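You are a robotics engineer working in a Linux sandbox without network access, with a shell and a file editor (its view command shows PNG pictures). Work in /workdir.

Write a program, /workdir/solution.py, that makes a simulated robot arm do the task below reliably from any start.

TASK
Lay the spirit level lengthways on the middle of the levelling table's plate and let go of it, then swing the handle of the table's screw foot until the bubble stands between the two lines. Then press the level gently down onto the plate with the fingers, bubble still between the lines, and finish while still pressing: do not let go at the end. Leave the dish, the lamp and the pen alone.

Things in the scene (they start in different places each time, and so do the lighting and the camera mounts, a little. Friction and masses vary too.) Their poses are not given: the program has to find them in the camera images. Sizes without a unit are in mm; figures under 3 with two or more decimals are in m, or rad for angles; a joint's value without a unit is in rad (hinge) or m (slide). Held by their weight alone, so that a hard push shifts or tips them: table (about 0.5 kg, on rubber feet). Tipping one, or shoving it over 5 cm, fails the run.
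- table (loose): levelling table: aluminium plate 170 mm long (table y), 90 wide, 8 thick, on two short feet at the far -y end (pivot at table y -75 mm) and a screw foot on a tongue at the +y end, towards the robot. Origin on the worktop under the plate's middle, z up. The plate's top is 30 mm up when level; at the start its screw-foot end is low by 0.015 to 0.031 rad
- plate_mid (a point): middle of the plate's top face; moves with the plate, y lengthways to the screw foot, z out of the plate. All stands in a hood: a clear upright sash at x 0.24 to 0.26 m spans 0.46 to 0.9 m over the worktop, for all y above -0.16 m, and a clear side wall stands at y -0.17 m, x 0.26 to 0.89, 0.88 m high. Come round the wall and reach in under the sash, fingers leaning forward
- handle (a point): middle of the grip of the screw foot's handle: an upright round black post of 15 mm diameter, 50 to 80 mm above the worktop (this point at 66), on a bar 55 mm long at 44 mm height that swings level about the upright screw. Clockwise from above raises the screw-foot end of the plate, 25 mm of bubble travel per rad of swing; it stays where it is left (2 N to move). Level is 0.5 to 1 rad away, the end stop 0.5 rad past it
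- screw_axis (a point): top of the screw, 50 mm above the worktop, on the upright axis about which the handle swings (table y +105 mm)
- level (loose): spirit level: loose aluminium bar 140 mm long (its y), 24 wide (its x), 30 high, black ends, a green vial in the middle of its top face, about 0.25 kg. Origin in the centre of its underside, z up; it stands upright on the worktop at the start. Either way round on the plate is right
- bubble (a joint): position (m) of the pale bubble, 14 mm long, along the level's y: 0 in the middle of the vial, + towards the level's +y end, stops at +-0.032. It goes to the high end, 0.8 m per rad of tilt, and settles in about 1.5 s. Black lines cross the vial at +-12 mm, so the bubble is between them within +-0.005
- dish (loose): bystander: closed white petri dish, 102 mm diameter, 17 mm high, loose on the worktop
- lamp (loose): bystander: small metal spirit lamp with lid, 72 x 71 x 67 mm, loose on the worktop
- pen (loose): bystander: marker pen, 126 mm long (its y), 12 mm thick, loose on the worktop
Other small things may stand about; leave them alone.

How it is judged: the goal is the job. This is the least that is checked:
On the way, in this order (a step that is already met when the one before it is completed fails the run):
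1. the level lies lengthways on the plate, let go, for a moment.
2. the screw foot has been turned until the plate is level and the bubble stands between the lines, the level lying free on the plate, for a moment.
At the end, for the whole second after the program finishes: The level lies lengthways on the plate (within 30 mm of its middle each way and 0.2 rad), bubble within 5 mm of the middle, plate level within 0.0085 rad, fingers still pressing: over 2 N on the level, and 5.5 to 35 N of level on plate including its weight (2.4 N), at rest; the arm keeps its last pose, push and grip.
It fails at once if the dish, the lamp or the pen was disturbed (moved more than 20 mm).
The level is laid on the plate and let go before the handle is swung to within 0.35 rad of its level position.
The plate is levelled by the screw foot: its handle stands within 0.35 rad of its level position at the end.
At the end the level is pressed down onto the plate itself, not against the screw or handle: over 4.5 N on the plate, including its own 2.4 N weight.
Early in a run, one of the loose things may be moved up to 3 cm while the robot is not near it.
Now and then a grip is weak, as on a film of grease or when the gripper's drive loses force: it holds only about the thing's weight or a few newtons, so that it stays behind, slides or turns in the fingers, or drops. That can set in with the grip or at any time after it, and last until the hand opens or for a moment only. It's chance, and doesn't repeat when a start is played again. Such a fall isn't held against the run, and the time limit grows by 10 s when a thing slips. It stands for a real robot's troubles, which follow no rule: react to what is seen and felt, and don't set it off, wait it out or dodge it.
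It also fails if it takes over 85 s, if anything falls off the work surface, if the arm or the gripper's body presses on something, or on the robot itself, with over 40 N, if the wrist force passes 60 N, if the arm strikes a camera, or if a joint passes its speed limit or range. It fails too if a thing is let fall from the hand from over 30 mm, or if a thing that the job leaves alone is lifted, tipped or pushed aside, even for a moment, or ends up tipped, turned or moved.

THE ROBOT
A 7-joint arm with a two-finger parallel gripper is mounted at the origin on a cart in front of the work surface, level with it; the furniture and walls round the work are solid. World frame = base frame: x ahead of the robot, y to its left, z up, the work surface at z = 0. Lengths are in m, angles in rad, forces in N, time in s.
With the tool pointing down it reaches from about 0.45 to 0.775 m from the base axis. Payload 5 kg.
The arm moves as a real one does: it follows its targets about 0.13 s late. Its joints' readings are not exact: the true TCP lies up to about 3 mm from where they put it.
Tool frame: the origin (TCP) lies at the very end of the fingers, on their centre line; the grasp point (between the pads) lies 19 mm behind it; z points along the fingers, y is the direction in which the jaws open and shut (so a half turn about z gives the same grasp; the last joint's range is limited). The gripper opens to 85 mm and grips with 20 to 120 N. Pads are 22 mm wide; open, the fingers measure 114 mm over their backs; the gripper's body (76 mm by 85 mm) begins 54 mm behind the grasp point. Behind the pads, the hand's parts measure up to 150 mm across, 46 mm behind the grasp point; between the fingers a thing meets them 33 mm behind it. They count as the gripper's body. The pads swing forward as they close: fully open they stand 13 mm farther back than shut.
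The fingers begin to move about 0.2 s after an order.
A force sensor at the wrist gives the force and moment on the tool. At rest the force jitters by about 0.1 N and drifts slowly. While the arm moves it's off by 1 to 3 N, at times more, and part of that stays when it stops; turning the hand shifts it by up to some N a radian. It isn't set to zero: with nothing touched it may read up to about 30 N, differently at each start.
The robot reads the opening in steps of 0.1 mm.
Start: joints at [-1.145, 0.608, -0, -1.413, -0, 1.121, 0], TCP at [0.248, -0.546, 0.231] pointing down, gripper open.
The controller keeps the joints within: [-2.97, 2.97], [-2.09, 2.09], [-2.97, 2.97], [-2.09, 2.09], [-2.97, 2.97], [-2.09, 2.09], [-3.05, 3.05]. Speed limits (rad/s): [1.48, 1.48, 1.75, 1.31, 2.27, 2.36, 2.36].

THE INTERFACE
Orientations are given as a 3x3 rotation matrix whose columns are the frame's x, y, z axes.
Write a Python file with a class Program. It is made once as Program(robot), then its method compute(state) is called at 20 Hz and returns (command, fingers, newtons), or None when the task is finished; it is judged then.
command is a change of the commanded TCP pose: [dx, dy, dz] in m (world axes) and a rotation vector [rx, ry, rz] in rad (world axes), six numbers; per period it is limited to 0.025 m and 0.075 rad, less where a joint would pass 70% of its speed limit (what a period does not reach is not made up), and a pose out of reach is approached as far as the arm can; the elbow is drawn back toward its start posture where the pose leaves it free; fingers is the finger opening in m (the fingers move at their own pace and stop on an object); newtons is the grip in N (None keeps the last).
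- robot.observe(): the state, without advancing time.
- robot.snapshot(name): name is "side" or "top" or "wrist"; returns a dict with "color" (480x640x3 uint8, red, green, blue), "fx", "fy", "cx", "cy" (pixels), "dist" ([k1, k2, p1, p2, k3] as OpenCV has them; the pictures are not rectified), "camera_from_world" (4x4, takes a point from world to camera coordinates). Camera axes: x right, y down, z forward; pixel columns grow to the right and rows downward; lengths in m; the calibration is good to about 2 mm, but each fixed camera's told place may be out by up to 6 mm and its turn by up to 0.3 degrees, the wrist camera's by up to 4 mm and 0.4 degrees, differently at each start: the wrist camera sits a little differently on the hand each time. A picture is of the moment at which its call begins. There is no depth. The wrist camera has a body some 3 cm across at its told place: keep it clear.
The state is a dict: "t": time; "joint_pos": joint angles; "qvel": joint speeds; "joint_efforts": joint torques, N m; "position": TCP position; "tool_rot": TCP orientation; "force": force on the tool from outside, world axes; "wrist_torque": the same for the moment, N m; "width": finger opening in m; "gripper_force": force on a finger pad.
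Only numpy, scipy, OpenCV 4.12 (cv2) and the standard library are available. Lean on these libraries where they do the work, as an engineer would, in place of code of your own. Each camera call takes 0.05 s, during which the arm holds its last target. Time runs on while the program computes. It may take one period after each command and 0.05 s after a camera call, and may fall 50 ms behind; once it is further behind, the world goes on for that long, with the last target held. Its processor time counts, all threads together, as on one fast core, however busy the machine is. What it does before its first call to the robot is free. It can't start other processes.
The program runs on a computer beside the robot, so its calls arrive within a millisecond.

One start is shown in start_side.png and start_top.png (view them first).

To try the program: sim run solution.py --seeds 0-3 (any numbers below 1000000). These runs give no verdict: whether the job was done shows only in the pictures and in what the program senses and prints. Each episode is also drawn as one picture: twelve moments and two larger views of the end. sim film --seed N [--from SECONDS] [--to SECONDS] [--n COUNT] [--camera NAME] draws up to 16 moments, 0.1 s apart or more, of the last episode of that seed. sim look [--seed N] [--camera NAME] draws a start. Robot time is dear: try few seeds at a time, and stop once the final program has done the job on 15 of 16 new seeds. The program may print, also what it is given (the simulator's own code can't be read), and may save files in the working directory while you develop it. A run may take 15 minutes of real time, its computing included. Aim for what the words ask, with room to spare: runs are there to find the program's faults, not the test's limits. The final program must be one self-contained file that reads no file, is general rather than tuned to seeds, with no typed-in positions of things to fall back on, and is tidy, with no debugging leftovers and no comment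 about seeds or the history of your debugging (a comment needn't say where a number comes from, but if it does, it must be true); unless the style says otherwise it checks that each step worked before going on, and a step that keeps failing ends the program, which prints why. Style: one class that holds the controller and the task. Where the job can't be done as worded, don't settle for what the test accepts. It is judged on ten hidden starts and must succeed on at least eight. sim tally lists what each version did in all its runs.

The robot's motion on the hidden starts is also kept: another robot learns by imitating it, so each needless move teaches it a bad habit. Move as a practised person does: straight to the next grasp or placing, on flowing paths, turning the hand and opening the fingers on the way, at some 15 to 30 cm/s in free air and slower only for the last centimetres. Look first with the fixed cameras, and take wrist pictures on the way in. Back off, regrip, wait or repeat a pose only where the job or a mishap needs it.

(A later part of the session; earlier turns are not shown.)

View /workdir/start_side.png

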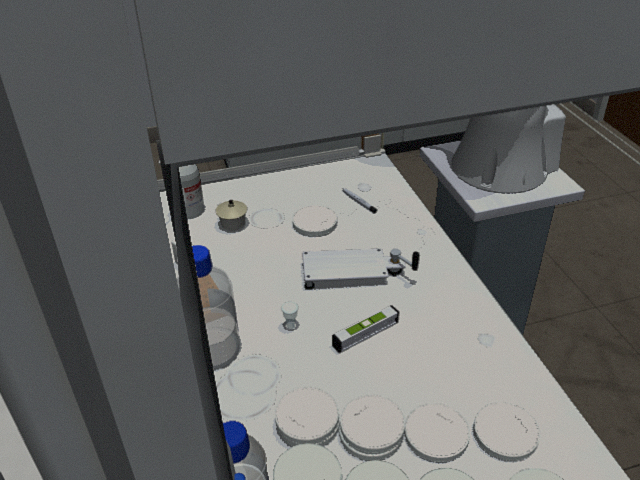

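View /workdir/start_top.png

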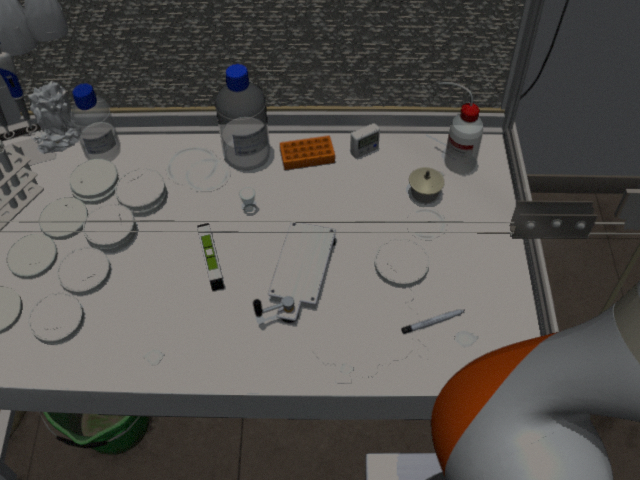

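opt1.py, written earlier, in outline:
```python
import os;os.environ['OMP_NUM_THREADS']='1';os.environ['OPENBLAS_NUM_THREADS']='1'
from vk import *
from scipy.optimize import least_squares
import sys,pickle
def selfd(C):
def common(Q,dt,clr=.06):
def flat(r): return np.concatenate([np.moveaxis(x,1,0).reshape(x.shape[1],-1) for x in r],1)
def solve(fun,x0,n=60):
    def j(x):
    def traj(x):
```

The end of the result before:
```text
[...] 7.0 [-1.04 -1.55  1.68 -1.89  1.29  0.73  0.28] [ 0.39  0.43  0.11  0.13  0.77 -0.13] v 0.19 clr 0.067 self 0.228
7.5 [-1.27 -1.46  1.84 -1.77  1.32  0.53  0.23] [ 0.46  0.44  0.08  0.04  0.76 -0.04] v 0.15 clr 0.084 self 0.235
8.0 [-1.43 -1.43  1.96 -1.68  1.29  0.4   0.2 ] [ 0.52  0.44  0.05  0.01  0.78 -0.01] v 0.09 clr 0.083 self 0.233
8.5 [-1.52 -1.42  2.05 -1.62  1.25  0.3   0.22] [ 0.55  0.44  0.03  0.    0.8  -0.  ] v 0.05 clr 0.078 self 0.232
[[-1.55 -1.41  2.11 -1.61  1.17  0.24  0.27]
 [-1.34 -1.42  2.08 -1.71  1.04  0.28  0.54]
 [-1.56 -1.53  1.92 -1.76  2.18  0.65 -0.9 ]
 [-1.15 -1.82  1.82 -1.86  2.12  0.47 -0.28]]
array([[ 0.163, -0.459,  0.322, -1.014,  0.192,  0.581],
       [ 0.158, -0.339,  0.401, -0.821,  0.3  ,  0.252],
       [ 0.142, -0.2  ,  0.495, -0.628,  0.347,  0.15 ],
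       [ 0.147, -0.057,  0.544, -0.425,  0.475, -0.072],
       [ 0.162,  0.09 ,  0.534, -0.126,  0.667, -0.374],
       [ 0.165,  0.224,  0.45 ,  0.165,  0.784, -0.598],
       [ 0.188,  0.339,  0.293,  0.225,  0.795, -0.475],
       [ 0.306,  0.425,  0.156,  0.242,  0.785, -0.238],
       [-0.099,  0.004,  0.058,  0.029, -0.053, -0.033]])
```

```bash
cd /workdir; cat > probe3.py <<'E'
import numpy as np, pickle
from scipy.spatial.transform import Rotation as Rot
from scipy.interpolate import BSpline
def basis(n,s,k=3):
    t=np.r_[[0]*k,np.linspace(0,1,n-k+1),[1]*k];return BSpline(t,np.eye(n),k)(s)
def seg(cp,T):
    cp=np.array(cp);cp=np.r_[cp[:1],cp,cp[-1:]];return basis(len(cp),np.linspace(0,1,int(T*20)+1)[1:])@cp
def tool(a): return Rot.from_euler('ZYX',a*[1,-1,1]).as_matrix()@np.diag([1.,-1,-1])
U=lambda h:np.array([np.cos(h),np.sin(h)])
V=np.array([[ 0.163, -0.459,  0.322, -1.014,  0.192,  0.581],
       [ 0.158, -0.339,  0.401, -0.821,  0.3  ,  0.252],
       [ 0.142, -0.2  ,  0.495, -0.628,  0.347,  0.15 ],
       [ 0.147, -0.057,  0.544, -0.425,  0.475, -0.072],
       [ 0.162,  0.09 ,  0.534, -0.126,  0.667, -0.374],
       [ 0.165,  0.224,  0.45 ,  0.165,  0.784, -0.598],
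       [ 0.188,  0.339,  0.293,  0.225,  0.795, -0.475],
       [ 0.306,  0.425,  0.156,  0.242,  0.785, -0.238]])
class Program:
    def __init__(s,robot):
        s.r=robot; s.log=[]; s.pics=[]; s.g=s.run()
    def snap(s,n='wrist'):
        d=s.r.snapshot(n);d['st']=s.st;d['name']=n;s.pics.append(d)
    def go(s,X,w,shots=(),guard=None):
        for i,x in enumerate(X):
            if i-len(X) in shots:s.snap()
            if guard and s.st['force'][2]-guard[0]>guard[1]:return
            R=tool(x[3:]);c=np.r_[x[:3]-s.x[:3],Rot.from_matrix(R@tool(s.x[3:]).T).as_rotvec()];s.x=x
            s.log.append((s.st,c,x));yield c,w,40
    def run(s):
        s.x=np.r_[s.st['position'],-1.145,0,0];up=np.array([0,0,1,0,0,0.])
        lv=np.array([.526,.447,.195]);tb=np.array([.513,.257,-.275]);a=np.radians(52)
        g=np.r_[lv[:2]+.01*U(lv[2]),.02,lv[2],a,0];pl=np.r_[tb[:2]+.01*U(tb[2]),.0483,tb[2],a+.023,0]
        yield from s.go(seg([s.x,*V,g+[-.09,0,.07,0,0,0],g+up*.035,g],9),.055,(-60,-50,-40,-25,-1))
        yield from s.go([g]*16,.0,(-1,))
        s.snap('side')
        yield from s.go(seg([g,g+up*.03,g+up*.05,pl+up*.025,pl+up*.012,pl+up*.004],2.8),0,(-42,-30,-12,-1))
        yield from s.go([s.x]*4,0)
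        yield from s.go([s.x-up*.0003*i for i in range(25)],0,(),(s.st['force'][2],5))
        yield from s.go([s.x]*8,0)
        yield from s.go([s.x]*12,.05,(-1,))
        hp=np.r_[.365,.345,.062,-.4,np.radians(55),0]
        yield from s.go(seg([s.x,s.x+up*.06,hp+[.02,0,.08,0,0,0],hp+up*.04,hp],2.5),.05,(-40,-30,-20,-10))
        yield from s.go([s.x]*20,0,(-1,))
        s.snap('side');s.snap('top')
    def compute(s,st):
        s.st=st
        c=next(s.g,None)
        if c is None: pickle.dump((s.log,s.pics),open('data/p3.pkl','wb'))
        return c
E
cat > chk.py <<'E'
from opt1 import *
import probe3
class R:
    def snapshot(s,n):return {}
p=probe3.Program(R());X=[]
while p.compute(dict(position=np.array([.2478,-.5464,.2313]),force=np.zeros(3))) is not None:X.append(p.x)
X=np.array(X);Q=vsim(X[:,None],k=.0266)[:,0];c=hood(vsph(Q)).min(-1)
for i in range(0,len(X),12):print(i,Q[i],round(c[i]*1e3))
print((abs(np.diff(Q,axis=0))*20/VM).max(0))
E
python3 chk.py
```

```text
0 [-1.15  0.61  0.   -1.42  0.    1.12 -0.  ] 26
12 [-1.46  0.38  0.13 -1.66  0.31  1.11 -0.45] 102
24 [-1.63  0.1   0.14 -1.85  0.47  1.25 -0.78] 118
36 [-1.59 -0.25  0.12 -1.97  0.42  1.35 -0.82] 77
48 [-1.5  -0.56  0.07 -2.01  0.39  1.54 -0.82] 57
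60 [-1.39 -0.88  0.08 -2.01  0.38  1.68 -0.75] 55
72 [-1.27 -1.2   0.15 -2.01  0.43  1.76 -0.63] 56
84 [-1.13 -1.5   0.28 -2.01  0.52  1.78 -0.44] 55
96 [-0.98 -1.74  0.49 -2.01  0.67  1.78 -0.2 ] 56
108 [-0.82 -1.87  0.79 -2.01  0.88  1.69  0.1 ] 72
120 [-0.74 -1.82  1.16 -2.01  1.1   1.37  0.31] 59
132 [-0.85 -1.66  1.52 -1.99  1.29  0.88  0.27] 91
144 [-1.09 -1.48  1.82 -1.95  1.62  0.43 -0.1 ] 93
156 [-1.27 -1.6   1.83 -1.85  2.01  0.46 -0.42] 119
168 [-1.35 -1.7   1.81 -1.77  2.1   0.49 -0.44] 130
180 [-1.36 -1.75  1.81 -1.74  2.12  0.49 -0.41] 130
192 [-1.35 -1.76  1.8  -1.74  2.12  0.51 -0.4 ] 130
204 [-1.35 -1.74  1.78 -1.76  2.09  0.52 -0.4 ] 130
216 [-1.35 -1.67  1.78 -1.81  2.01  0.51 -0.37] 125
228 [-1.36 -1.58  1.86 -1.96  1.72  0.38 -0.03] 126
240 [-1.39 -1.54  1.93 -1.98  1.63  0.3   0.08] 122
252 [-1.41 -1.52  1.97 -1.98  1.63  0.25  0.06] 120
264 [-1.42 -1.5   1.99 -1.97  1.63  0.23  0.05] 117
276 [-1.43 -1.5   2.   -1.97  1.64  0.22  0.05] 118
288 [-1.43 -1.5   2.   -1.97  1.64  0.22  0.05] 119
300 [-1.43 -1.5   2.   -1.97  1.64  0.22  0.05] 120
312 [-1.33 -1.47  1.89 -2.    1.32  0.32  0.34] 104
324 [-1.05 -1.56  1.74 -1.96  0.92  0.65  0.9 ] 73
336 [-0.98 -1.55  1.81 -1.92  0.75  0.69  1.16] 104
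348 [-1.   -1.54  1.93 -1.9   0.66  0.62  1.3 ] 135
360 [-1.02 -1.5   1.97 -1.9   0.56  0.58  1.38] 135
[0.47 0.4  0.37 0.37 0.42 0.36 0.44]
```

```bash
cd /workdir; sim run probe3.py --seeds 0; cat > a3.py <<'E'
from opt1 import *
import cv2
L,Ps=pickle.load(open('data/p3.pkl','rb'))
X=np.array([l[2] for l in L]);Q=vsim(X[:,None],k=.0266)[:,0]
for i in list(range(0,250,10))+list(range(250,300,2))+list(range(300,len(L)-3,10)):
    st=L[i][0];print(i,round(st['t'],2),st['joint_pos'],(Q[max(i-3,0)]-st['joint_pos']),((X[max(i-1,0),:3]-st['position'])*1e3).round(1),st['force'].round(1),round(st['width']*1e3,1),round(st['gripper_force']))
ims=[p['color'][...,::-1] for p in Ps];ims+=[ims[0]*0]*(-len(ims)%3)
print(len(Ps))
for k in(0,9):cv2.imwrite(f'pics/w{k}.png',np.vstack([np.hstack(ims[i:i+3]) for i in range(k,min(k+9,len(ims)),3)]))
E
python3 a3.py
```

```text
seed 0: ran (20.4 s)
  peaks (forces smoothed over 0.04 s; joint_speed as a share of its limit): {'wrist_N': 10.3, 'joint_speed': 0.45}
seed 0 drawn, picture: /workdir/pics/film_22_0.png
1 run
0 0.0 [-1.15  0.61  0.   -1.41 -0.    1.12  0.  ] [-0. -0.  0. -0.  0. -0. -0.] [-0.5  0.5  0.5] [ 3.   5.7 -9.6] 85.4 0
10 0.5 [-1.28  0.5   0.06 -1.53  0.13  1.08 -0.18] [-0.01 -0.01  0.01 -0.01  0.01 -0.   -0.01] [-11.7  14.4  14.3] [ 3.2  5.5 -9.2] 55.1 0
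20 1.0 [-1.57  0.28  0.14 -1.73  0.42  1.18 -0.64] [-0.01 -0.01  0.   -0.01  0.01  0.01 -0.02] [-7.4 18.8 15.2] [ 1.1  5.8 -9.6] 55.1 0
30 1.5 [-1.62  0.03  0.14 -1.88  0.46  1.27 -0.8 ] [-0.   -0.01  0.   -0.01 -0.    0.   -0.  ] [-1.9 19.  12.5] [ 0.9  6.3 -9.8] 55.1 0
40 2.0 [-1.57 -0.26  0.11 -1.98  0.42  1.36 -0.81] [-0.01 -0.01  0.01 -0.    0.    0.01 -0.  ] [-1.9 20.4 12.9] [  0.4   5.4 -10.3] 55.1 0
50 2.5 [-1.48 -0.52  0.06 -2.01  0.38  1.51 -0.8 ] [-0.03 -0.01  0.02 -0.    0.01  0.01 -0.02] [-1.2 21.2 10.8] [ -0.7   5.1 -11.2] 55.1 0
60 3.0 [-1.36 -0.78  0.06 -2.01  0.36  1.63 -0.73] [-0.06 -0.01  0.01 -0.    0.02  0.02 -0.04] [ 0.4 21.5  6.3] [ -1.4   3.6 -11.5] 55.1 0
70 3.5 [-1.22 -1.04  0.12 -2.01  0.36  1.69 -0.6 ] [-0.1  -0.02 -0.01  0.    0.04  0.04 -0.09] [ 1.4 21.8  1. ] [ -0.9   4.3 -13.2] 55.1 0
80 4.0 [-1.14 -1.3   0.23 -2.01  0.42  1.73 -0.49] [-0.08 -0.03 -0.03 -0.    0.04  0.04 -0.07] [ 1.5 21.4 -5.1] [ -2.    3.5 -14. ] 55.1 0
90 4.5 [-1.05 -1.54  0.36 -2.01  0.52  1.75 -0.35] [-0.05 -0.03 -0.03 -0.    0.03  0.03 -0.04] [  0.9  20.1 -11.7] [ -1.3   2.2 -14.9] 55.1 0
100 5.0 [-0.96 -1.74  0.51 -2.01  0.67  1.76 -0.17] [-0.01 -0.02 -0.01 -0.    0.02  0.01 -0.01] [  1.9  18.4 -18.4] [ -1.    1.1 -14.9] 55.1 0
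110 5.5 [-0.9  -1.91  0.67 -2.01  0.89  1.77  0.02] [ 0.07  0.05  0.08 -0.   -0.03 -0.07  0.06] [  5.8  16.4 -22.4] [ -2.3   0.8 -15.1] 55.1 0
120 6.0 [-0.87 -2.02  0.87 -2.01  1.16  1.67  0.18] [ 0.12  0.17  0.2   0.   -0.11 -0.2   0.1 ] [ 13.4  13.7 -21.3] [ -1.3   2.  -14.4] 55.1 0
130 6.55 [-0.89 -2.05  1.1  -2.    1.43  1.44  0.23] [ 0.11  0.32  0.28  0.   -0.22 -0.35  0.09] [ 18.4   9.4 -16.9] [ -3.1   0.9 -14.9] 55.1 0
140 7.1 [-0.98 -2.04  1.3  -1.98  1.69  1.17  0.16] [ 0.04  0.46  0.35  0.   -0.3  -0.5   0.01] [ 19.7   4.3 -10.9] [ -2.2   2.2 -13.9] 55.1 0
150 7.65 [-1.11 -2.03  1.43 -1.93  1.93  0.96  0.01] [-0.05  0.54  0.42  0.   -0.16 -0.56 -0.26] [16.8  1.4 -7.2] [ -2.8   1.5 -14.4] 55.1 0
160 8.2 [-1.24 -1.98  1.52 -1.84  2.06  0.82 -0.12] [-0.04  0.37  0.3   0.   -0.04 -0.36 -0.3 ] [10.6  0.1 -6. ] [ -2.7   2.2 -14. ] 55.1 0
170 8.7 [-1.31 -1.93  1.61 -1.77  2.1   0.7  -0.21] [-0.04  0.23  0.2   0.   -0.01 -0.22 -0.22] [ 3.4  0.1 -6.5] [ -2.2   1.7 -14. ] 55.1 0
180 9.25 [-1.33 -1.88  1.7  -1.74  2.12  0.61 -0.28] [-0.03  0.14  0.12  0.    0.01 -0.12 -0.14] [ 0.1 -0.  -0.9] [ -2.5   2.1 -14. ] 55.1 0
190 9.75 [-1.34 -1.84  1.73 -1.74  2.12  0.58 -0.31] [-0.02  0.08  0.07  0.    0.01 -0.08 -0.09] [-0.  -0.  -0.1] [ -2.5   1.9 -12.7] 23.1 42
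200 10.35 [-1.34 -1.81  1.75 -1.74  2.11  0.55 -0.34] [-0.01  0.05  0.04 -0.    0.   -0.04 -0.05] [0.1 0.  3.8] [ -2.4   1.6 -17.1] 23.1 42
210 10.85 [-1.35 -1.75  1.75 -1.76  2.07  0.56 -0.37] [-0.01  0.03  0.02 -0.   -0.   -0.03 -0.03] [ 0.1 -0.5  6.7] [ -2.6   1.8 -16.7] 23.1 42
220 11.4 [-1.34 -1.68  1.76 -1.82  1.99  0.52 -0.34] [-0.    0.02  0.02 -0.   -0.   -0.02 -0.02] [ -1.4 -21.    2.8] [ -2.    2.9 -16.7] 23.1 42
230 11.95 [-1.34 -1.62  1.83 -1.95  1.76  0.42 -0.06] [-0.01  0.03  0.03 -0.01 -0.02 -0.04  0.  ] [ -1.8 -24.9  -0.4] [  0.1   1.9 -16.9] 23.1 42
240 12.45 [-1.37 -1.6   1.87 -1.99  1.65  0.38  0.09] [-0.02  0.05  0.04 -0.   -0.03 -0.06 -0.01] [ 0.  -1.4 -2.4] [ -0.6   3.1 -16.3] 23.1 42
250 13.0 [-1.38 -1.6   1.9  -1.98  1.66  0.35  0.09] [-0.03  0.08  0.06  0.   -0.03 -0.09 -0.02] [ 0.1  0.  -1.2] [ -0.1   3.2 -16.7] 23.1 42
252 13.15 [-1.38 -1.6   1.91 -1.98  1.66  0.35  0.09] [-0.03  0.08  0.06 -0.   -0.03 -0.09 -0.02] [ 0.1 -0.  -0.2] [  0.    3.3 -16.7] 23.1 42
254 13.25 [-1.38 -1.6   1.91 -1.98  1.66  0.34  0.08] [-0.03  0.08  0.06  0.   -0.03 -0.09 -0.02] [ 0.1 -0.   0.1] [ -0.2   3.3 -16.5] 23.1 42
256 13.35 [-1.38 -1.6   1.91 -1.98  1.66  0.34  0.08] [-0.03  0.08  0.06 -0.   -0.03 -0.09 -0.02] [ 0.1 -0.   0.2] [ -0.3   3.3 -16.4] 23.1 42
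258 13.45 [-1.38 -1.6   1.91 -1.98  1.66  0.34  0.08] [-0.03  0.08  0.07 -0.   -0.03 -0.1  -0.02] [ 0.1 -0.  -0.1] [ -0.3   3.4 -16.4] 23.1 42
260 13.55 [-1.38 -1.6   1.91 -1.98  1.66  0.34  0.08] [-0.03  0.09  0.07 -0.   -0.04 -0.1  -0.03] [ 0.1 -0.  -0.4] [ -0.3   3.4 -16.5] 23.1 42
262 13.65 [-1.38 -1.59  1.91 -1.98  1.66  0.34  0.08] [-0.04  0.09  0.07  0.   -0.04 -0.1  -0.03] [ 0.1 -0.  -0.5] [ -0.3   3.4 -16.6] 23.1 42
264 13.75 [-1.38 -1.59  1.92 -1.98  1.66  0.33  0.08] [-0.04  0.09  0.07  0.   -0.03 -0.1  -0.03] [ 0.1 -0.  -0.5] [ -0.3   3.3 -16.5] 23.1 42
266 13.85 [-1.39 -1.59  1.92 -1.98  1.66  0.33  0.08] [-0.04  0.09  0.07  0.   -0.03 -0.1  -0.03] [ 0.1  0.  -0.6] [ -0.2   3.4 -16.6] 23.1 42
268 13.95 [-1.39 -1.59  1.92 -1.97  1.66  0.32  0.08] [-0.04  0.09  0.07  0.   -0.03 -0.1  -0.03] [ 0.1 -0.  -0.5] [ -0.6   3.5 -16.4] 23.1 42
270 14.05 [-1.39 -1.58  1.93 -1.97  1.66  0.32  0.08] [-0.03  0.08  0.07  0.   -0.03 -0.1  -0.03] [ 0.1 -0.  -0.6] [ -0.5   3.6 -16.6] 23.1 42
272 14.15 [-1.39 -1.58  1.93 -1.97  1.66  0.32  0.08] [-0.03  0.08  0.07  0.   -0.03 -0.1  -0.03] [ 0.1 -0.  -0.6] [ -0.8   3.8 -14.3] 23.1 42
274 14.25 [-1.39 -1.58  1.93 -1.97  1.66  0.31  0.08] [-0.03  0.08  0.07  0.   -0.03 -0.09 -0.03] [-0.1  0.  -0.7] [-2.   3.7 -7.5] 23.1 42
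276 14.35 [-1.39 -1.58  1.93 -1.97  1.66  0.31  0.08] [-0.03  0.08  0.07  0.   -0.03 -0.09 -0.03] [-0.3  0.  -0.7] [-2.5  3.6 -4.9] 23.1 43
278 14.45 [-1.39 -1.58  1.93 -1.97  1.66  0.31  0.08] [-0.03  0.08  0.07  0.   -0.03 -0.09 -0.03] [-0.3  0.  -0.7] [-2.7  3.6 -4.4] 23.1 43
280 14.55 [-1.39 -1.58  1.93 -1.97  1.66  0.31  0.08] [-0.04  0.08  0.07  0.   -0.03 -0.09 -0.03] [-0.4  0.  -0.7] [-2.8  3.6 -4.1] 23.1 43
282 14.65 [-1.39 -1.58  1.93 -1.97  1.66  0.31  0.08] [-0.04  0.08  0.07  0.   -0.03 -0.09 -0.03] [-0.4  0.  -0.7] [-2.8  3.6 -4.2] 23.1 43
284 14.75 [-1.39 -1.58  1.93 -1.97  1.66  0.31  0.08] [-0.04  0.08  0.07  0.   -0.03 -0.1  -0.03] [-0.4  0.  -0.7] [-2.9  3.5 -4.1] 23.1 43
286 14.85 [-1.39 -1.58  1.93 -1.97  1.66  0.31  0.08] [-0.04  0.09  0.07  0.   -0.03 -0.1  -0.03] [-0.1 -0.  -0.2] [ -0.6   3.3 -14.4] 29.0 0
288 14.95 [-1.39 -1.58  1.93 -1.97  1.66  0.31  0.08] [-0.04  0.09  0.07 -0.   -0.03 -0.1  -0.03] [ 0. -0. -0.] [ -0.4   3.4 -14.2] 43.8 0
290 15.05 [-1.39 -1.58  1.93 -1.97  1.66  0.31  0.08] [-0.04  0.09  0.07  0.   -0.03 -0.1  -0.03] [ 0. -0.  0.] [ -0.2   3.3 -14.1] 50.0 0
292 15.15 [-1.39 -1.58  1.93 -1.97  1.66  0.31  0.08] [-0.04  0.09  0.07 -0.   -0.03 -0.1  -0.03] [ 0. -0.  0.] [ -0.4   3.3 -14.2] 50.0 0
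294 15.3 [-1.39 -1.58  1.93 -1.97  1.66  0.31  0.08] [-0.04  0.09  0.07  0.   -0.03 -0.1  -0.03] [ 0.  -0.   0.6] [ -0.2   3.3 -14.4] 50.0 0
296 15.4 [-1.39 -1.58  1.93 -1.97  1.66  0.31  0.08] [-0.04  0.09  0.07  0.   -0.03 -0.1  -0.03] [-0.2  0.2  3.9] [ -0.2   3.2 -14.7] 50.0 0
298 15.5 [-1.39 -1.57  1.93 -1.98  1.65  0.32  0.08] [-0.04  0.09  0.07 -0.   -0.04 -0.1  -0.02] [-1.1  0.7  7.6] [  0.1   3.  -14.7] 50.0 0
300 15.6 [-1.38 -1.56  1.92 -1.98  1.62  0.32  0.1 ] [-0.03  0.09  0.07 -0.   -0.05 -0.1  -0.01] [-2.6  1.7 10.6] [  0.3   2.7 -14.6] 50.0 0
310 16.15 [-1.25 -1.56  1.79 -2.    1.32  0.47  0.42] [-0.01  0.07  0.05 -0.   -0.12 -0.07  0.08] [-18.2  11.3  10. ] [  1.    3.2 -14.5] 50.0 0
320 16.7 [-1.04 -1.63  1.68 -1.95  1.01  0.72  0.85] [-0.    0.08  0.05  0.   -0.12 -0.06  0.09] [-14.8   8.   -0.6] [ -0.5   4.4 -14. ] 50.0 0
330 17.25 [-0.96 -1.64  1.73 -1.92  0.9   0.77  1.03] [-0.02  0.09  0.08  0.   -0.15 -0.08  0.11] [-3.1  0.3 -8.9] [  0.    3.6 -13.9] 50.0 0
340 17.8 [-0.96 -1.65  1.82 -1.9   0.87  0.71  1.14] [-0.03  0.1   0.09  0.   -0.18 -0.08  0.14] [-0.3  0.  -6.7] [  0.7   3.6 -14.2] 50.0 0
350 18.3 [-0.97 -1.62  1.87 -1.9   0.81  0.67  1.2 ] [-0.04  0.11  0.09  0.   -0.21 -0.08  0.16] [-0.  0. -0.] [  0.9   3.5 -14.2] 29.3 0
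19
```

View /workdir/pics/w0.png

View /workdir/pics/w9.png

View /workdir/pics/film_22_0.png

```bash
cd /workdir; cat > a4.py <<'E'
from opt1 import *
np.set_printoptions(precision=3,suppress=True,linewidth=200)
L,Ps=pickle.load(open('data/p3.pkl','rb'))
Q=np.array([l[0]['joint_pos'] for l in L]);t=np.array([l[0]['t'] for l in L])
prev=None
for i in range(4,len(L)-8,5):
    q=(Q[i]+Q[i+4])/2;n=np.linalg.svd(jac(frames(Q[i+2])))[2][-1]
    if prev is not None:n*=np.sign(n@prev)
    prev=n;g=n@(W*(Q0-Q[i+4]))
    print(i,Q[i+2],n,'obs %.4f pred %.4f'%(n@(Q[i+4]-Q[i])/4,g*.0266),round(t[i+4]-t[i],2),round(hood(spheres(frames(q))).min()*1e3))
E
python3 a4.py
```

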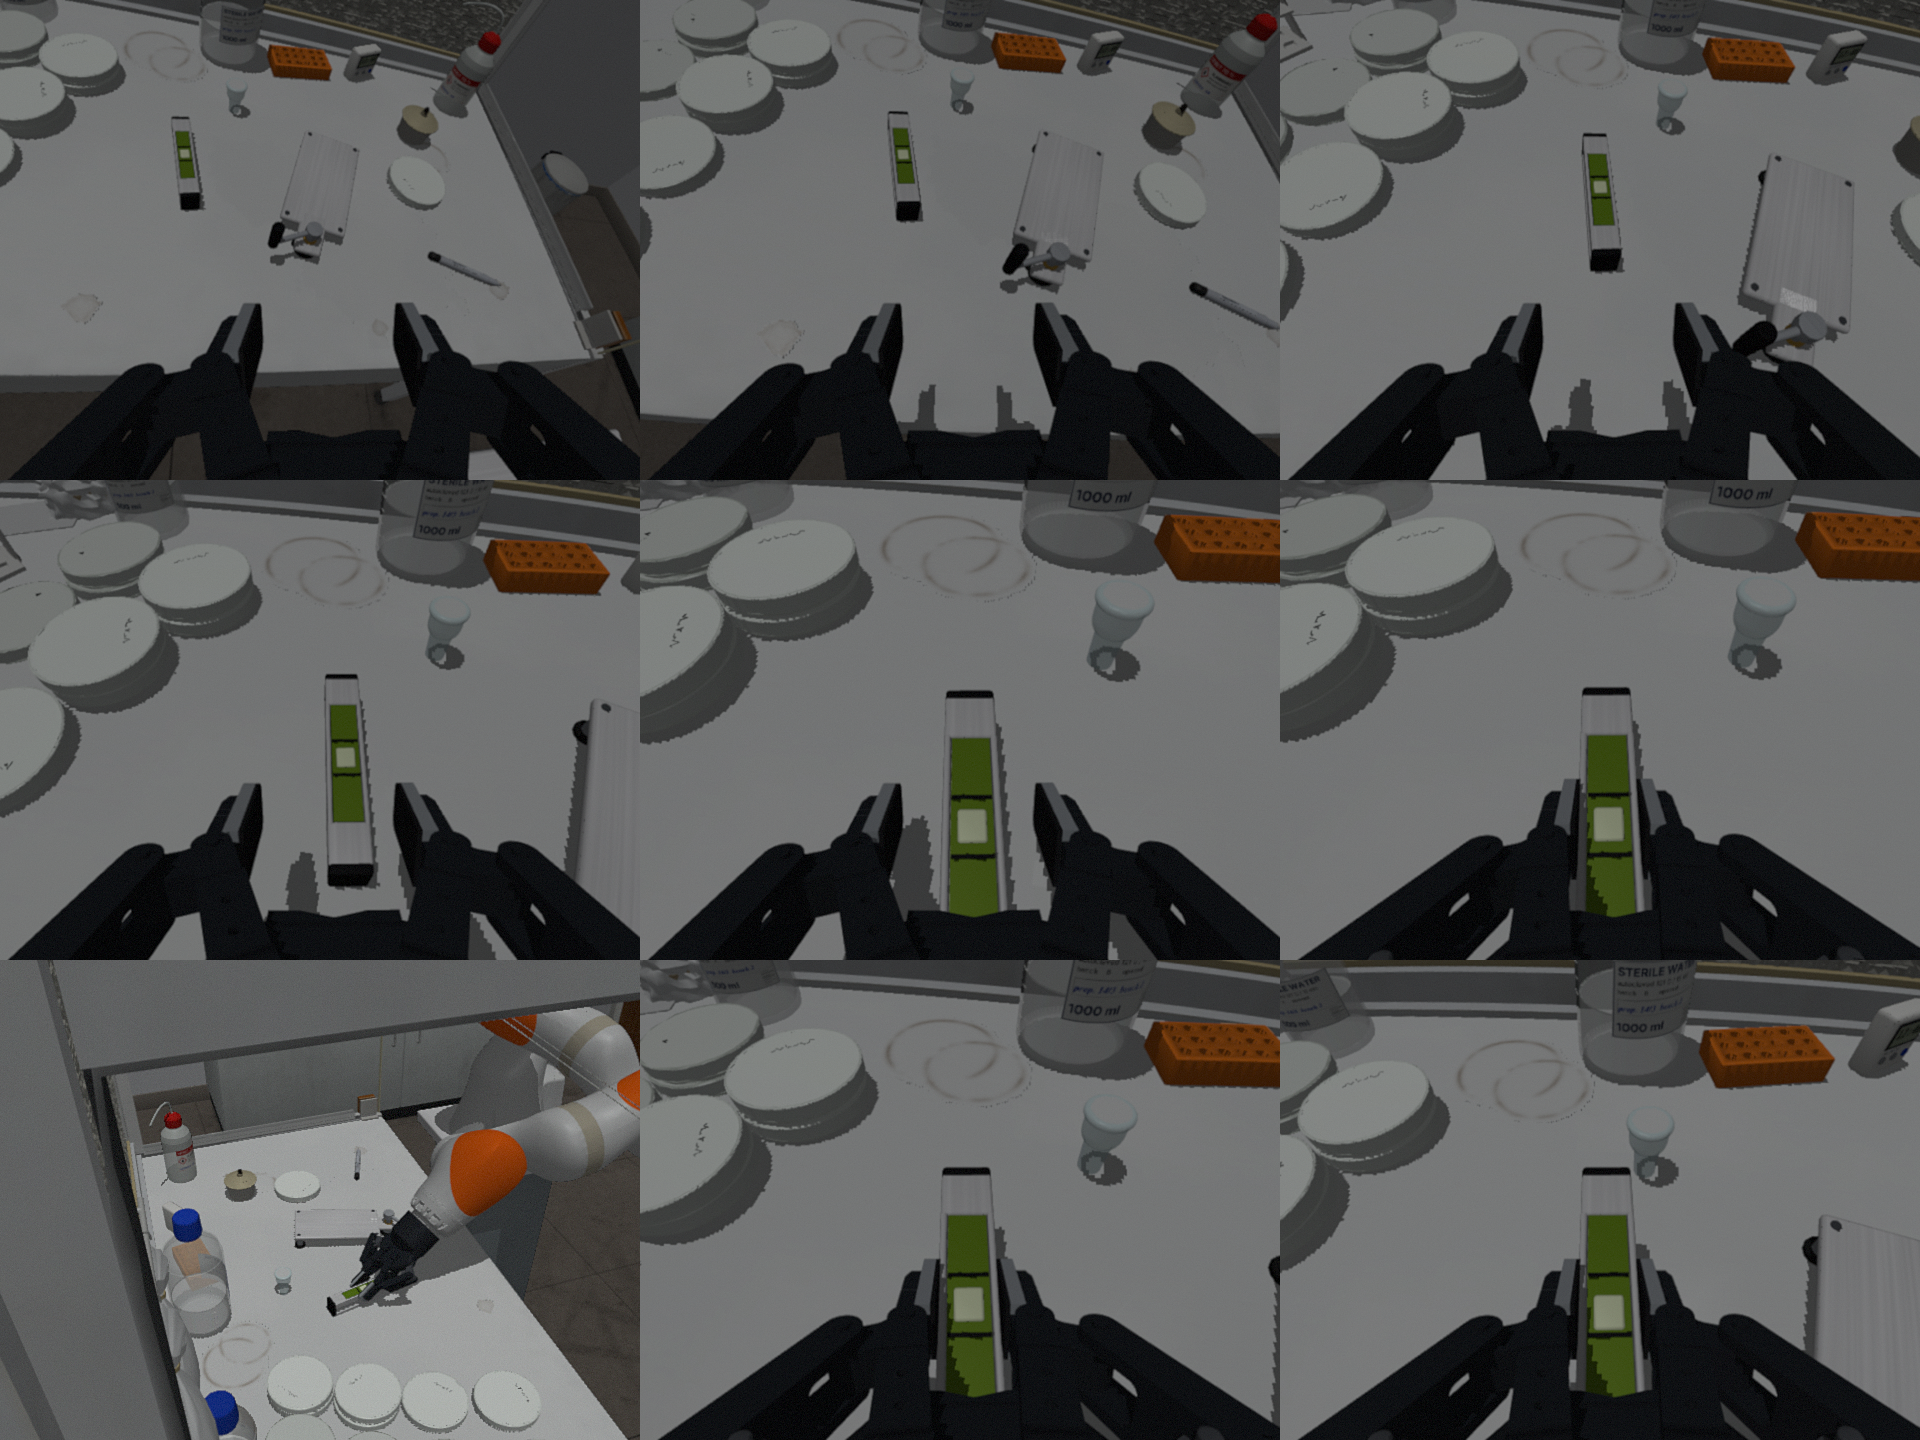

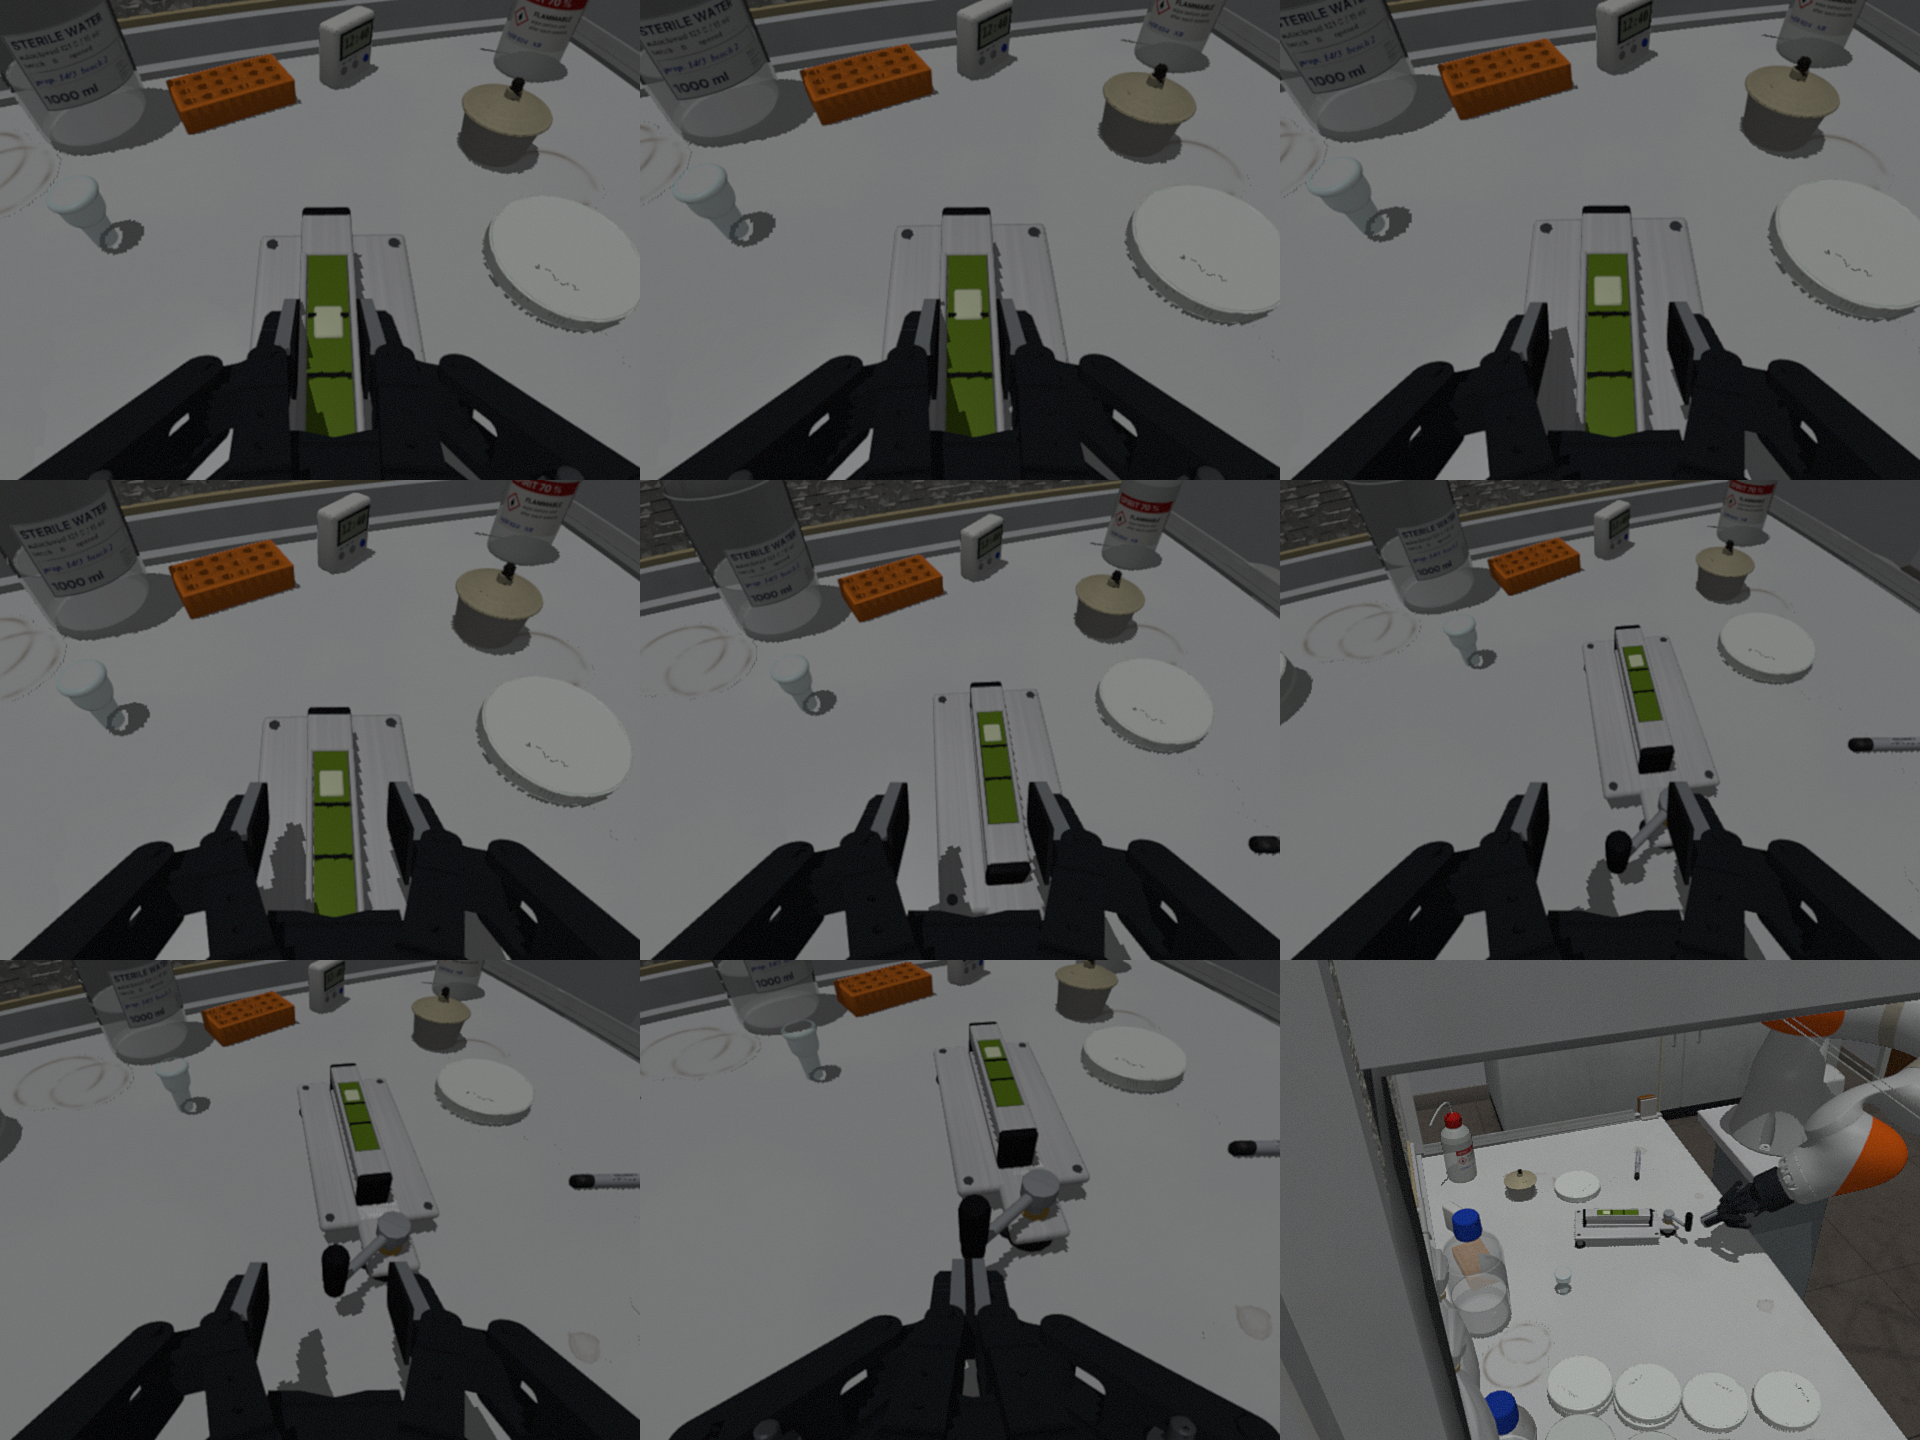

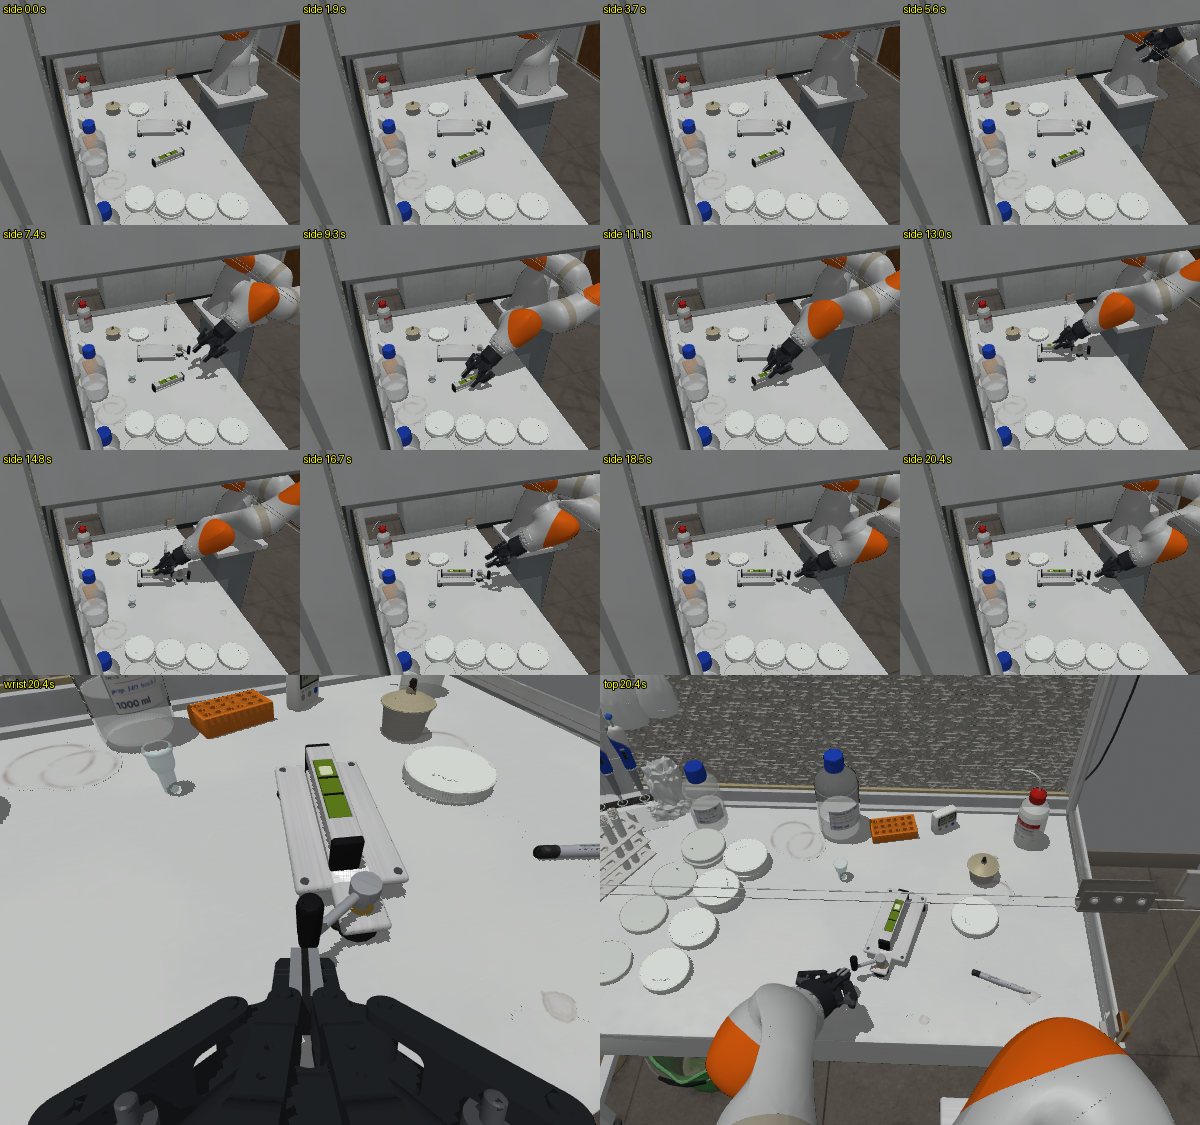

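```text
4 [-1.183  0.575  0.018 -1.45   0.036  1.105 -0.05 ] [-0.476  0.005  0.704 -0.    -0.43  -0.01   0.304] obs -0.0001 pred 0.0002 0.2 40
9 [-1.314  0.476  0.075 -1.557  0.162  1.083 -0.229] [-0.519  0.018  0.715  0.    -0.373 -0.04   0.28 ] obs 0.0004 pred 0.0004 0.2 74
14 [-1.478  0.366  0.128 -1.665  0.327  1.119 -0.476] [-0.571  0.026  0.731 -0.    -0.286 -0.07   0.228] obs 0.0011 pred 0.0005 0.2 104
19 [-1.586  0.259  0.145 -1.751  0.436  1.192 -0.669] [-0.619  0.023  0.74  -0.    -0.193 -0.071  0.164] obs 0.0006 pred -0.0001 0.2 117
24 [-1.624  0.138  0.143 -1.826  0.467  1.243 -0.767] [-0.664  0.013  0.734  0.    -0.099 -0.044  0.091] obs -0.0009 pred -0.0012 0.2 118
29 [-1.62  -0.002  0.137 -1.894  0.457  1.273 -0.802] [-0.708 -0.     0.707 -0.     0.001  0.001 -0.001] obs -0.0031 pred -0.0025 0.2 116
34 [-1.601 -0.147  0.129 -1.949  0.434  1.31  -0.81 ] [-0.741 -0.014  0.653  0.     0.1    0.048 -0.108] obs -0.0050 pred -0.0038 0.2 99
39 [-1.569 -0.287  0.109 -1.982  0.414  1.373 -0.815] [-0.762 -0.024  0.577 -0.     0.179  0.092 -0.213] obs -0.0065 pred -0.0047 0.2 70
44 [-1.527 -0.419  0.082 -1.999  0.396  1.45  -0.814] [-0.773 -0.026  0.486 -0.     0.233  0.128 -0.308] obs -0.0084 pred -0.0053 0.2 55
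49 [-1.472 -0.548  0.058 -2.006  0.378  1.525 -0.799] [-0.776 -0.023  0.381 -0.     0.267  0.157 -0.396] obs -0.0085 pred -0.0058 0.2 56
54 [-1.41  -0.679  0.048 -2.01   0.362  1.588 -0.766] [-0.768 -0.023  0.265  0.     0.287  0.18  -0.474] obs -0.0142 pred -0.0062 0.2 56
59 [-1.354 -0.811  0.059 -2.011  0.356  1.641 -0.725] [-0.75  -0.032  0.141  0.     0.295  0.199 -0.537] obs -0.0111 pred -0.0071 0.2 55
64 [-1.275 -0.941  0.086 -2.011  0.349  1.673 -0.653] [-0.724 -0.051  0.021  0.     0.299  0.211 -0.582] obs -0.0169 pred -0.0082 0.2 54
69 [-1.21  -1.07   0.132 -2.01   0.359  1.698 -0.585] [-0.691 -0.081 -0.09  -0.     0.297  0.226 -0.606] obs -0.0106 pred -0.0098 0.2 54
74 [-1.169 -1.199  0.185 -2.01   0.39   1.72  -0.531] [-0.656 -0.115 -0.191 -0.     0.29   0.248 -0.611] obs -0.0102 pred -0.0117 0.2 56
79 [-1.131 -1.326  0.242 -2.01   0.431  1.736 -0.474] [-0.622 -0.149 -0.278  0.     0.281  0.273 -0.601] obs -0.0060 pred -0.0138 0.2 56
84 [-1.098 -1.45   0.298 -2.011  0.483  1.752 -0.416] [-0.589 -0.18  -0.351 -0.     0.27   0.299 -0.579] obs -0.0148 pred -0.0156 0.2 55
89 [-1.04  -1.56   0.373 -2.012  0.534  1.754 -0.328] [-0.558 -0.218 -0.407 -0.     0.265  0.32  -0.551] obs -0.0174 pred -0.0177 0.2 55
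94 [-0.986 -1.661  0.455 -2.012  0.597  1.756 -0.235] [-0.527 -0.257 -0.45  -0.     0.262  0.345 -0.516] obs -0.0105 pred -0.0202 0.2 54
99 [-0.952 -1.761  0.527 -2.011  0.685  1.767 -0.15 ] [-0.501 -0.286 -0.487  0.     0.255  0.378 -0.472] obs -0.0074 pred -0.0225 0.2 59
104 [-0.926 -1.853  0.601 -2.011  0.794  1.777 -0.062] [-0.476 -0.313 -0.515 -0.     0.253  0.415 -0.417] obs -0.0037 pred -0.0251 0.2 74
109 [-0.896 -1.926  0.691 -2.01   0.914  1.763  0.035] [-0.447 -0.346 -0.53   0.     0.264  0.452 -0.355] obs -0.0076 pred -0.0279 0.2 72
114 [-0.875 -1.982  0.791 -2.01   1.047  1.721  0.124] [-0.411 -0.381 -0.535  0.     0.285  0.487 -0.285] obs -0.0141 pred -0.0304 0.2 58
119 [-0.873 -2.031  0.907 -2.009  1.209  1.641  0.195] [-0.366 -0.419 -0.53  -0.     0.312  0.522 -0.198] obs -0.0121 pred -0.0333 0.25 53
124 [-0.876 -2.041  1.011 -2.006  1.322  1.54   0.226] [-0.319 -0.453 -0.515 -0.     0.333  0.545 -0.138] obs -0.0132 pred -0.0352 0.2 67
129 [-0.903 -2.045  1.139 -2.     1.472  1.391  0.229] [-0.256 -0.493 -0.495 -0.     0.347  0.568 -0.057] obs -0.0232 pred -0.0363 0.25 96
134 [-0.933 -2.03   1.239 -1.993  1.576  1.259  0.203] [-0.201 -0.523 -0.478  0.     0.345  0.581  0.003] obs -0.0108 pred -0.0370 0.2 89
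139 [-0.999 -2.043  1.324 -1.978  1.736  1.13   0.14 ] [-0.155 -0.548 -0.473 -0.     0.313  0.585  0.108] obs -0.0108 pred -0.0361 0.25 84
144 [-1.053 -2.034  1.388 -1.958  1.842  1.03   0.074] [-0.117 -0.564 -0.469 -0.     0.277  0.58   0.188] obs -0.0140 pred -0.0339 0.2 90
149 [-1.121 -2.025  1.443 -1.924  1.948  0.942 -0.004] [-0.082 -0.572 -0.469  0.     0.229  0.563  0.276] obs -0.0133 pred -0.0308 0.2 102
154 [-1.197 -2.001  1.494 -1.874  2.028  0.862 -0.085] [-0.048 -0.572 -0.472  0.     0.184  0.54   0.35 ] obs -0.0179 pred -0.0267 0.25 114
159 [-1.246 -1.98   1.528 -1.835  2.063  0.811 -0.133] [-0.026 -0.567 -0.474  0.     0.159  0.526  0.388] obs -0.0158 pred -0.0235 0.2 126
164 [-1.288 -1.947  1.576 -1.796  2.083  0.75  -0.182] [ 0.003 -0.561 -0.474 -0.     0.13   0.513  0.424] obs -0.0177 pred -0.0197 0.2 131
169 [-1.314 -1.921  1.624 -1.768  2.098  0.693 -0.221] [ 0.031 -0.553 -0.472  0.     0.097  0.502  0.458] obs -0.0150 pred -0.0159 0.2 130
174 [-1.326 -1.901  1.666 -1.75   2.11   0.647 -0.252] [ 0.055 -0.544 -0.466 -0.     0.062  0.492  0.488] obs -0.0122 pred -0.0124 0.2 130
179 [-1.333 -1.879  1.7   -1.742  2.116  0.611 -0.279] [ 0.073 -0.535 -0.459 -0.     0.03   0.484  0.512] obs -0.0100 pred -0.0094 0.25 130
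184 [-1.336 -1.858  1.719 -1.741  2.116  0.591 -0.3  ] [ 0.082 -0.53  -0.455  0.     0.012  0.481  0.523] obs -0.0077 pred -0.0076 0.2 130
189 [-1.339 -1.84   1.735 -1.741  2.116  0.574 -0.318] [ 0.09  -0.525 -0.451  0.    -0.004  0.478  0.533] obs -0.0063 pred -0.0060 0.2 130
194 [-1.342 -1.823  1.749 -1.741  2.116  0.559 -0.335] [ 0.097 -0.52  -0.448 -0.    -0.019  0.474  0.543] obs -0.0055 pred -0.0045 0.3 130
199 [-1.343 -1.809  1.755 -1.744  2.113  0.553 -0.346] [ 0.099 -0.519 -0.447  0.    -0.024  0.475  0.544] obs -0.0038 pred -0.0039 0.2 130
204 [-1.345 -1.78   1.751 -1.754  2.094  0.555 -0.359] [ 0.098 -0.523 -0.449 -0.    -0.013  0.484  0.53 ] obs -0.0042 pred -0.0042 0.2 130
209 [-1.347 -1.739  1.746 -1.768  2.066  0.557 -0.373] [ 0.095 -0.53  -0.453 -0.     0.004  0.497  0.508] obs -0.0048 pred -0.0047 0.25 130
214 [-1.346 -1.711  1.75  -1.784  2.039  0.548 -0.37 ] [ 0.097 -0.534 -0.452 -0.     0.01   0.508  0.494] obs -0.0044 pred -0.0043 0.2 130
219 [-1.339 -1.676  1.77  -1.827  1.979  0.515 -0.319] [ 0.11  -0.54  -0.443  0.     0.012  0.531  0.466] obs -0.0038 pred -0.0031 0.25 124
224 [-1.336 -1.637  1.806 -1.897  1.863  0.459 -0.187] [ 0.134 -0.556 -0.432 -0.     0.05   0.575  0.391] obs -0.0017 pred -0.0041 0.2 123
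229 [-1.347 -1.616  1.836 -1.955  1.74   0.419 -0.031] [ 0.156 -0.573 -0.425 -0.     0.153  0.614  0.258] obs -0.0035 pred -0.0082 0.2 126
234 [-1.362 -1.605  1.859 -1.981  1.669  0.394  0.063] [ 0.17  -0.573 -0.418 -0.     0.231  0.624  0.16 ] obs -0.0047 pred -0.0110 0.2 130
239 [-1.371 -1.602  1.879 -1.985  1.653  0.374  0.089] [ 0.181 -0.569 -0.417  0.     0.245  0.625  0.141] obs -0.0038 pred -0.0109 0.25 130
244 [-1.373 -1.608  1.887 -1.981  1.66   0.368  0.09 ] [ 0.186 -0.568 -0.417  0.     0.233  0.625  0.156] obs -0.0018 pred -0.0101 0.2 130
249 [-1.378 -1.602  1.903 -1.978  1.663  0.351  0.087] [ 0.195 -0.565 -0.419  0.     0.222  0.624  0.168] obs -0.0043 pred -0.0088 0.25 130
254 [-1.381 -1.596  1.91  -1.977  1.662  0.341  0.085] [ 0.199 -0.563 -0.421 -0.     0.219  0.624  0.171] obs -0.0007 pred -0.0084 0.2 130
259 [-1.382 -1.595  1.912 -1.976  1.663  0.339  0.084] [ 0.2   -0.562 -0.421 -0.     0.217  0.624  0.173] obs -0.0022 pred -0.0080 0.2 130
264 [-1.385 -1.589  1.921 -1.975  1.662  0.328  0.081] [ 0.205 -0.56  -0.422  0.     0.213  0.624  0.178] obs -0.0033 pred -0.0073 0.2 130
269 [-1.389 -1.583  1.93  -1.974  1.662  0.317  0.078] [ 0.209 -0.558 -0.424 -0.     0.207  0.623  0.183] obs -0.0017 pred -0.0066 0.2 130
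274 [-1.391 -1.581  1.933 -1.973  1.663  0.311  0.077] [ 0.211 -0.557 -0.424 -0.     0.202  0.623  0.189] obs -0.0009 pred -0.0061 0.2 130
279 [-1.391 -1.581  1.934 -1.973  1.663  0.31   0.077] [ 0.212 -0.557 -0.424  0.     0.201  0.623  0.189] obs -0.0000 pred -0.0061 0.2 130
284 [-1.391 -1.581  1.934 -1.973  1.663  0.311  0.077] [ 0.212 -0.557 -0.424 -0.     0.202  0.623  0.189] obs 0.0001 pred -0.0061 0.2 130
289 [-1.391 -1.581  1.935 -1.973  1.663  0.312  0.077] [ 0.212 -0.557 -0.424 -0.     0.202  0.623  0.189] obs 0.0000 pred -0.0061 0.25 130
294 [-1.39  -1.58   1.933 -1.974  1.661  0.312  0.077] [ 0.211 -0.557 -0.424 -0.     0.206  0.623  0.184] obs 0.0000 pred -0.0063 0.2 130
299 [-1.381 -1.553  1.915 -1.985  1.605  0.32   0.108] [ 0.198 -0.553 -0.419  0.     0.307  0.617  0.067] obs -0.0037 pred -0.0102 0.2 126
304 [-1.328 -1.535  1.855 -2.002  1.453  0.374  0.248] [ 0.149 -0.508 -0.374  0.     0.494  0.552 -0.179] obs -0.0033 pred -0.0188 0.2 112
309 [-1.224 -1.573  1.769 -2.003  1.28   0.496  0.466] [ 0.095 -0.474 -0.336 -0.     0.568  0.487 -0.306] obs -0.0067 pred -0.0233 0.2 93
314 [-1.103 -1.62   1.699 -1.981  1.109  0.642  0.706] [ 0.06  -0.464 -0.329  0.     0.589  0.439 -0.365] obs -0.0119 pred -0.0243 0.2 76
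319 [-1.023 -1.635  1.681 -1.949  0.992  0.735  0.875] [ 0.051 -0.458 -0.334  0.     0.596  0.405 -0.395] obs -0.0142 pred -0.0238 0.2 78
324 [-0.977 -1.639  1.699 -1.928  0.926  0.772  0.985] [ 0.058 -0.452 -0.336  0.     0.603  0.382 -0.412] obs -0.0116 pred -0.0228 0.2 92
329 [-0.962 -1.639  1.74  -1.92   0.895  0.76   1.048] [ 0.075 -0.44  -0.331 -0.     0.613  0.366 -0.426] obs -0.0156 pred -0.0215 0.2 107
334 [-0.958 -1.646  1.788 -1.911  0.88   0.733  1.1  ] [ 0.094 -0.426 -0.324 -0.     0.625  0.353 -0.436] obs -0.0053 pred -0.0209 0.2 125
339 [-0.963 -1.648  1.83  -1.9    0.861  0.706  1.145] [ 0.109 -0.41  -0.317 -0.     0.636  0.338 -0.447] obs -0.0114 pred -0.0197 0.2 136
344 [-0.969 -1.642  1.852 -1.895  0.842  0.689  1.171] [ 0.116 -0.399 -0.312 -0.     0.644  0.325 -0.457] obs -0.0101 pred -0.0187 0.2 136
349 [-0.976 -1.617  1.873 -1.895  0.799  0.668  1.203] [ 0.12  -0.384 -0.305 -0.     0.655  0.302 -0.475] obs -0.0144 pred -0.0172 0.2 136
354 [-0.983 -1.596  1.89  -1.895  0.763  0.652  1.229] [ 0.123 -0.371 -0.298 -0.     0.663  0.284 -0.489] obs -0.0091 pred -0.0163 0.2 136
```

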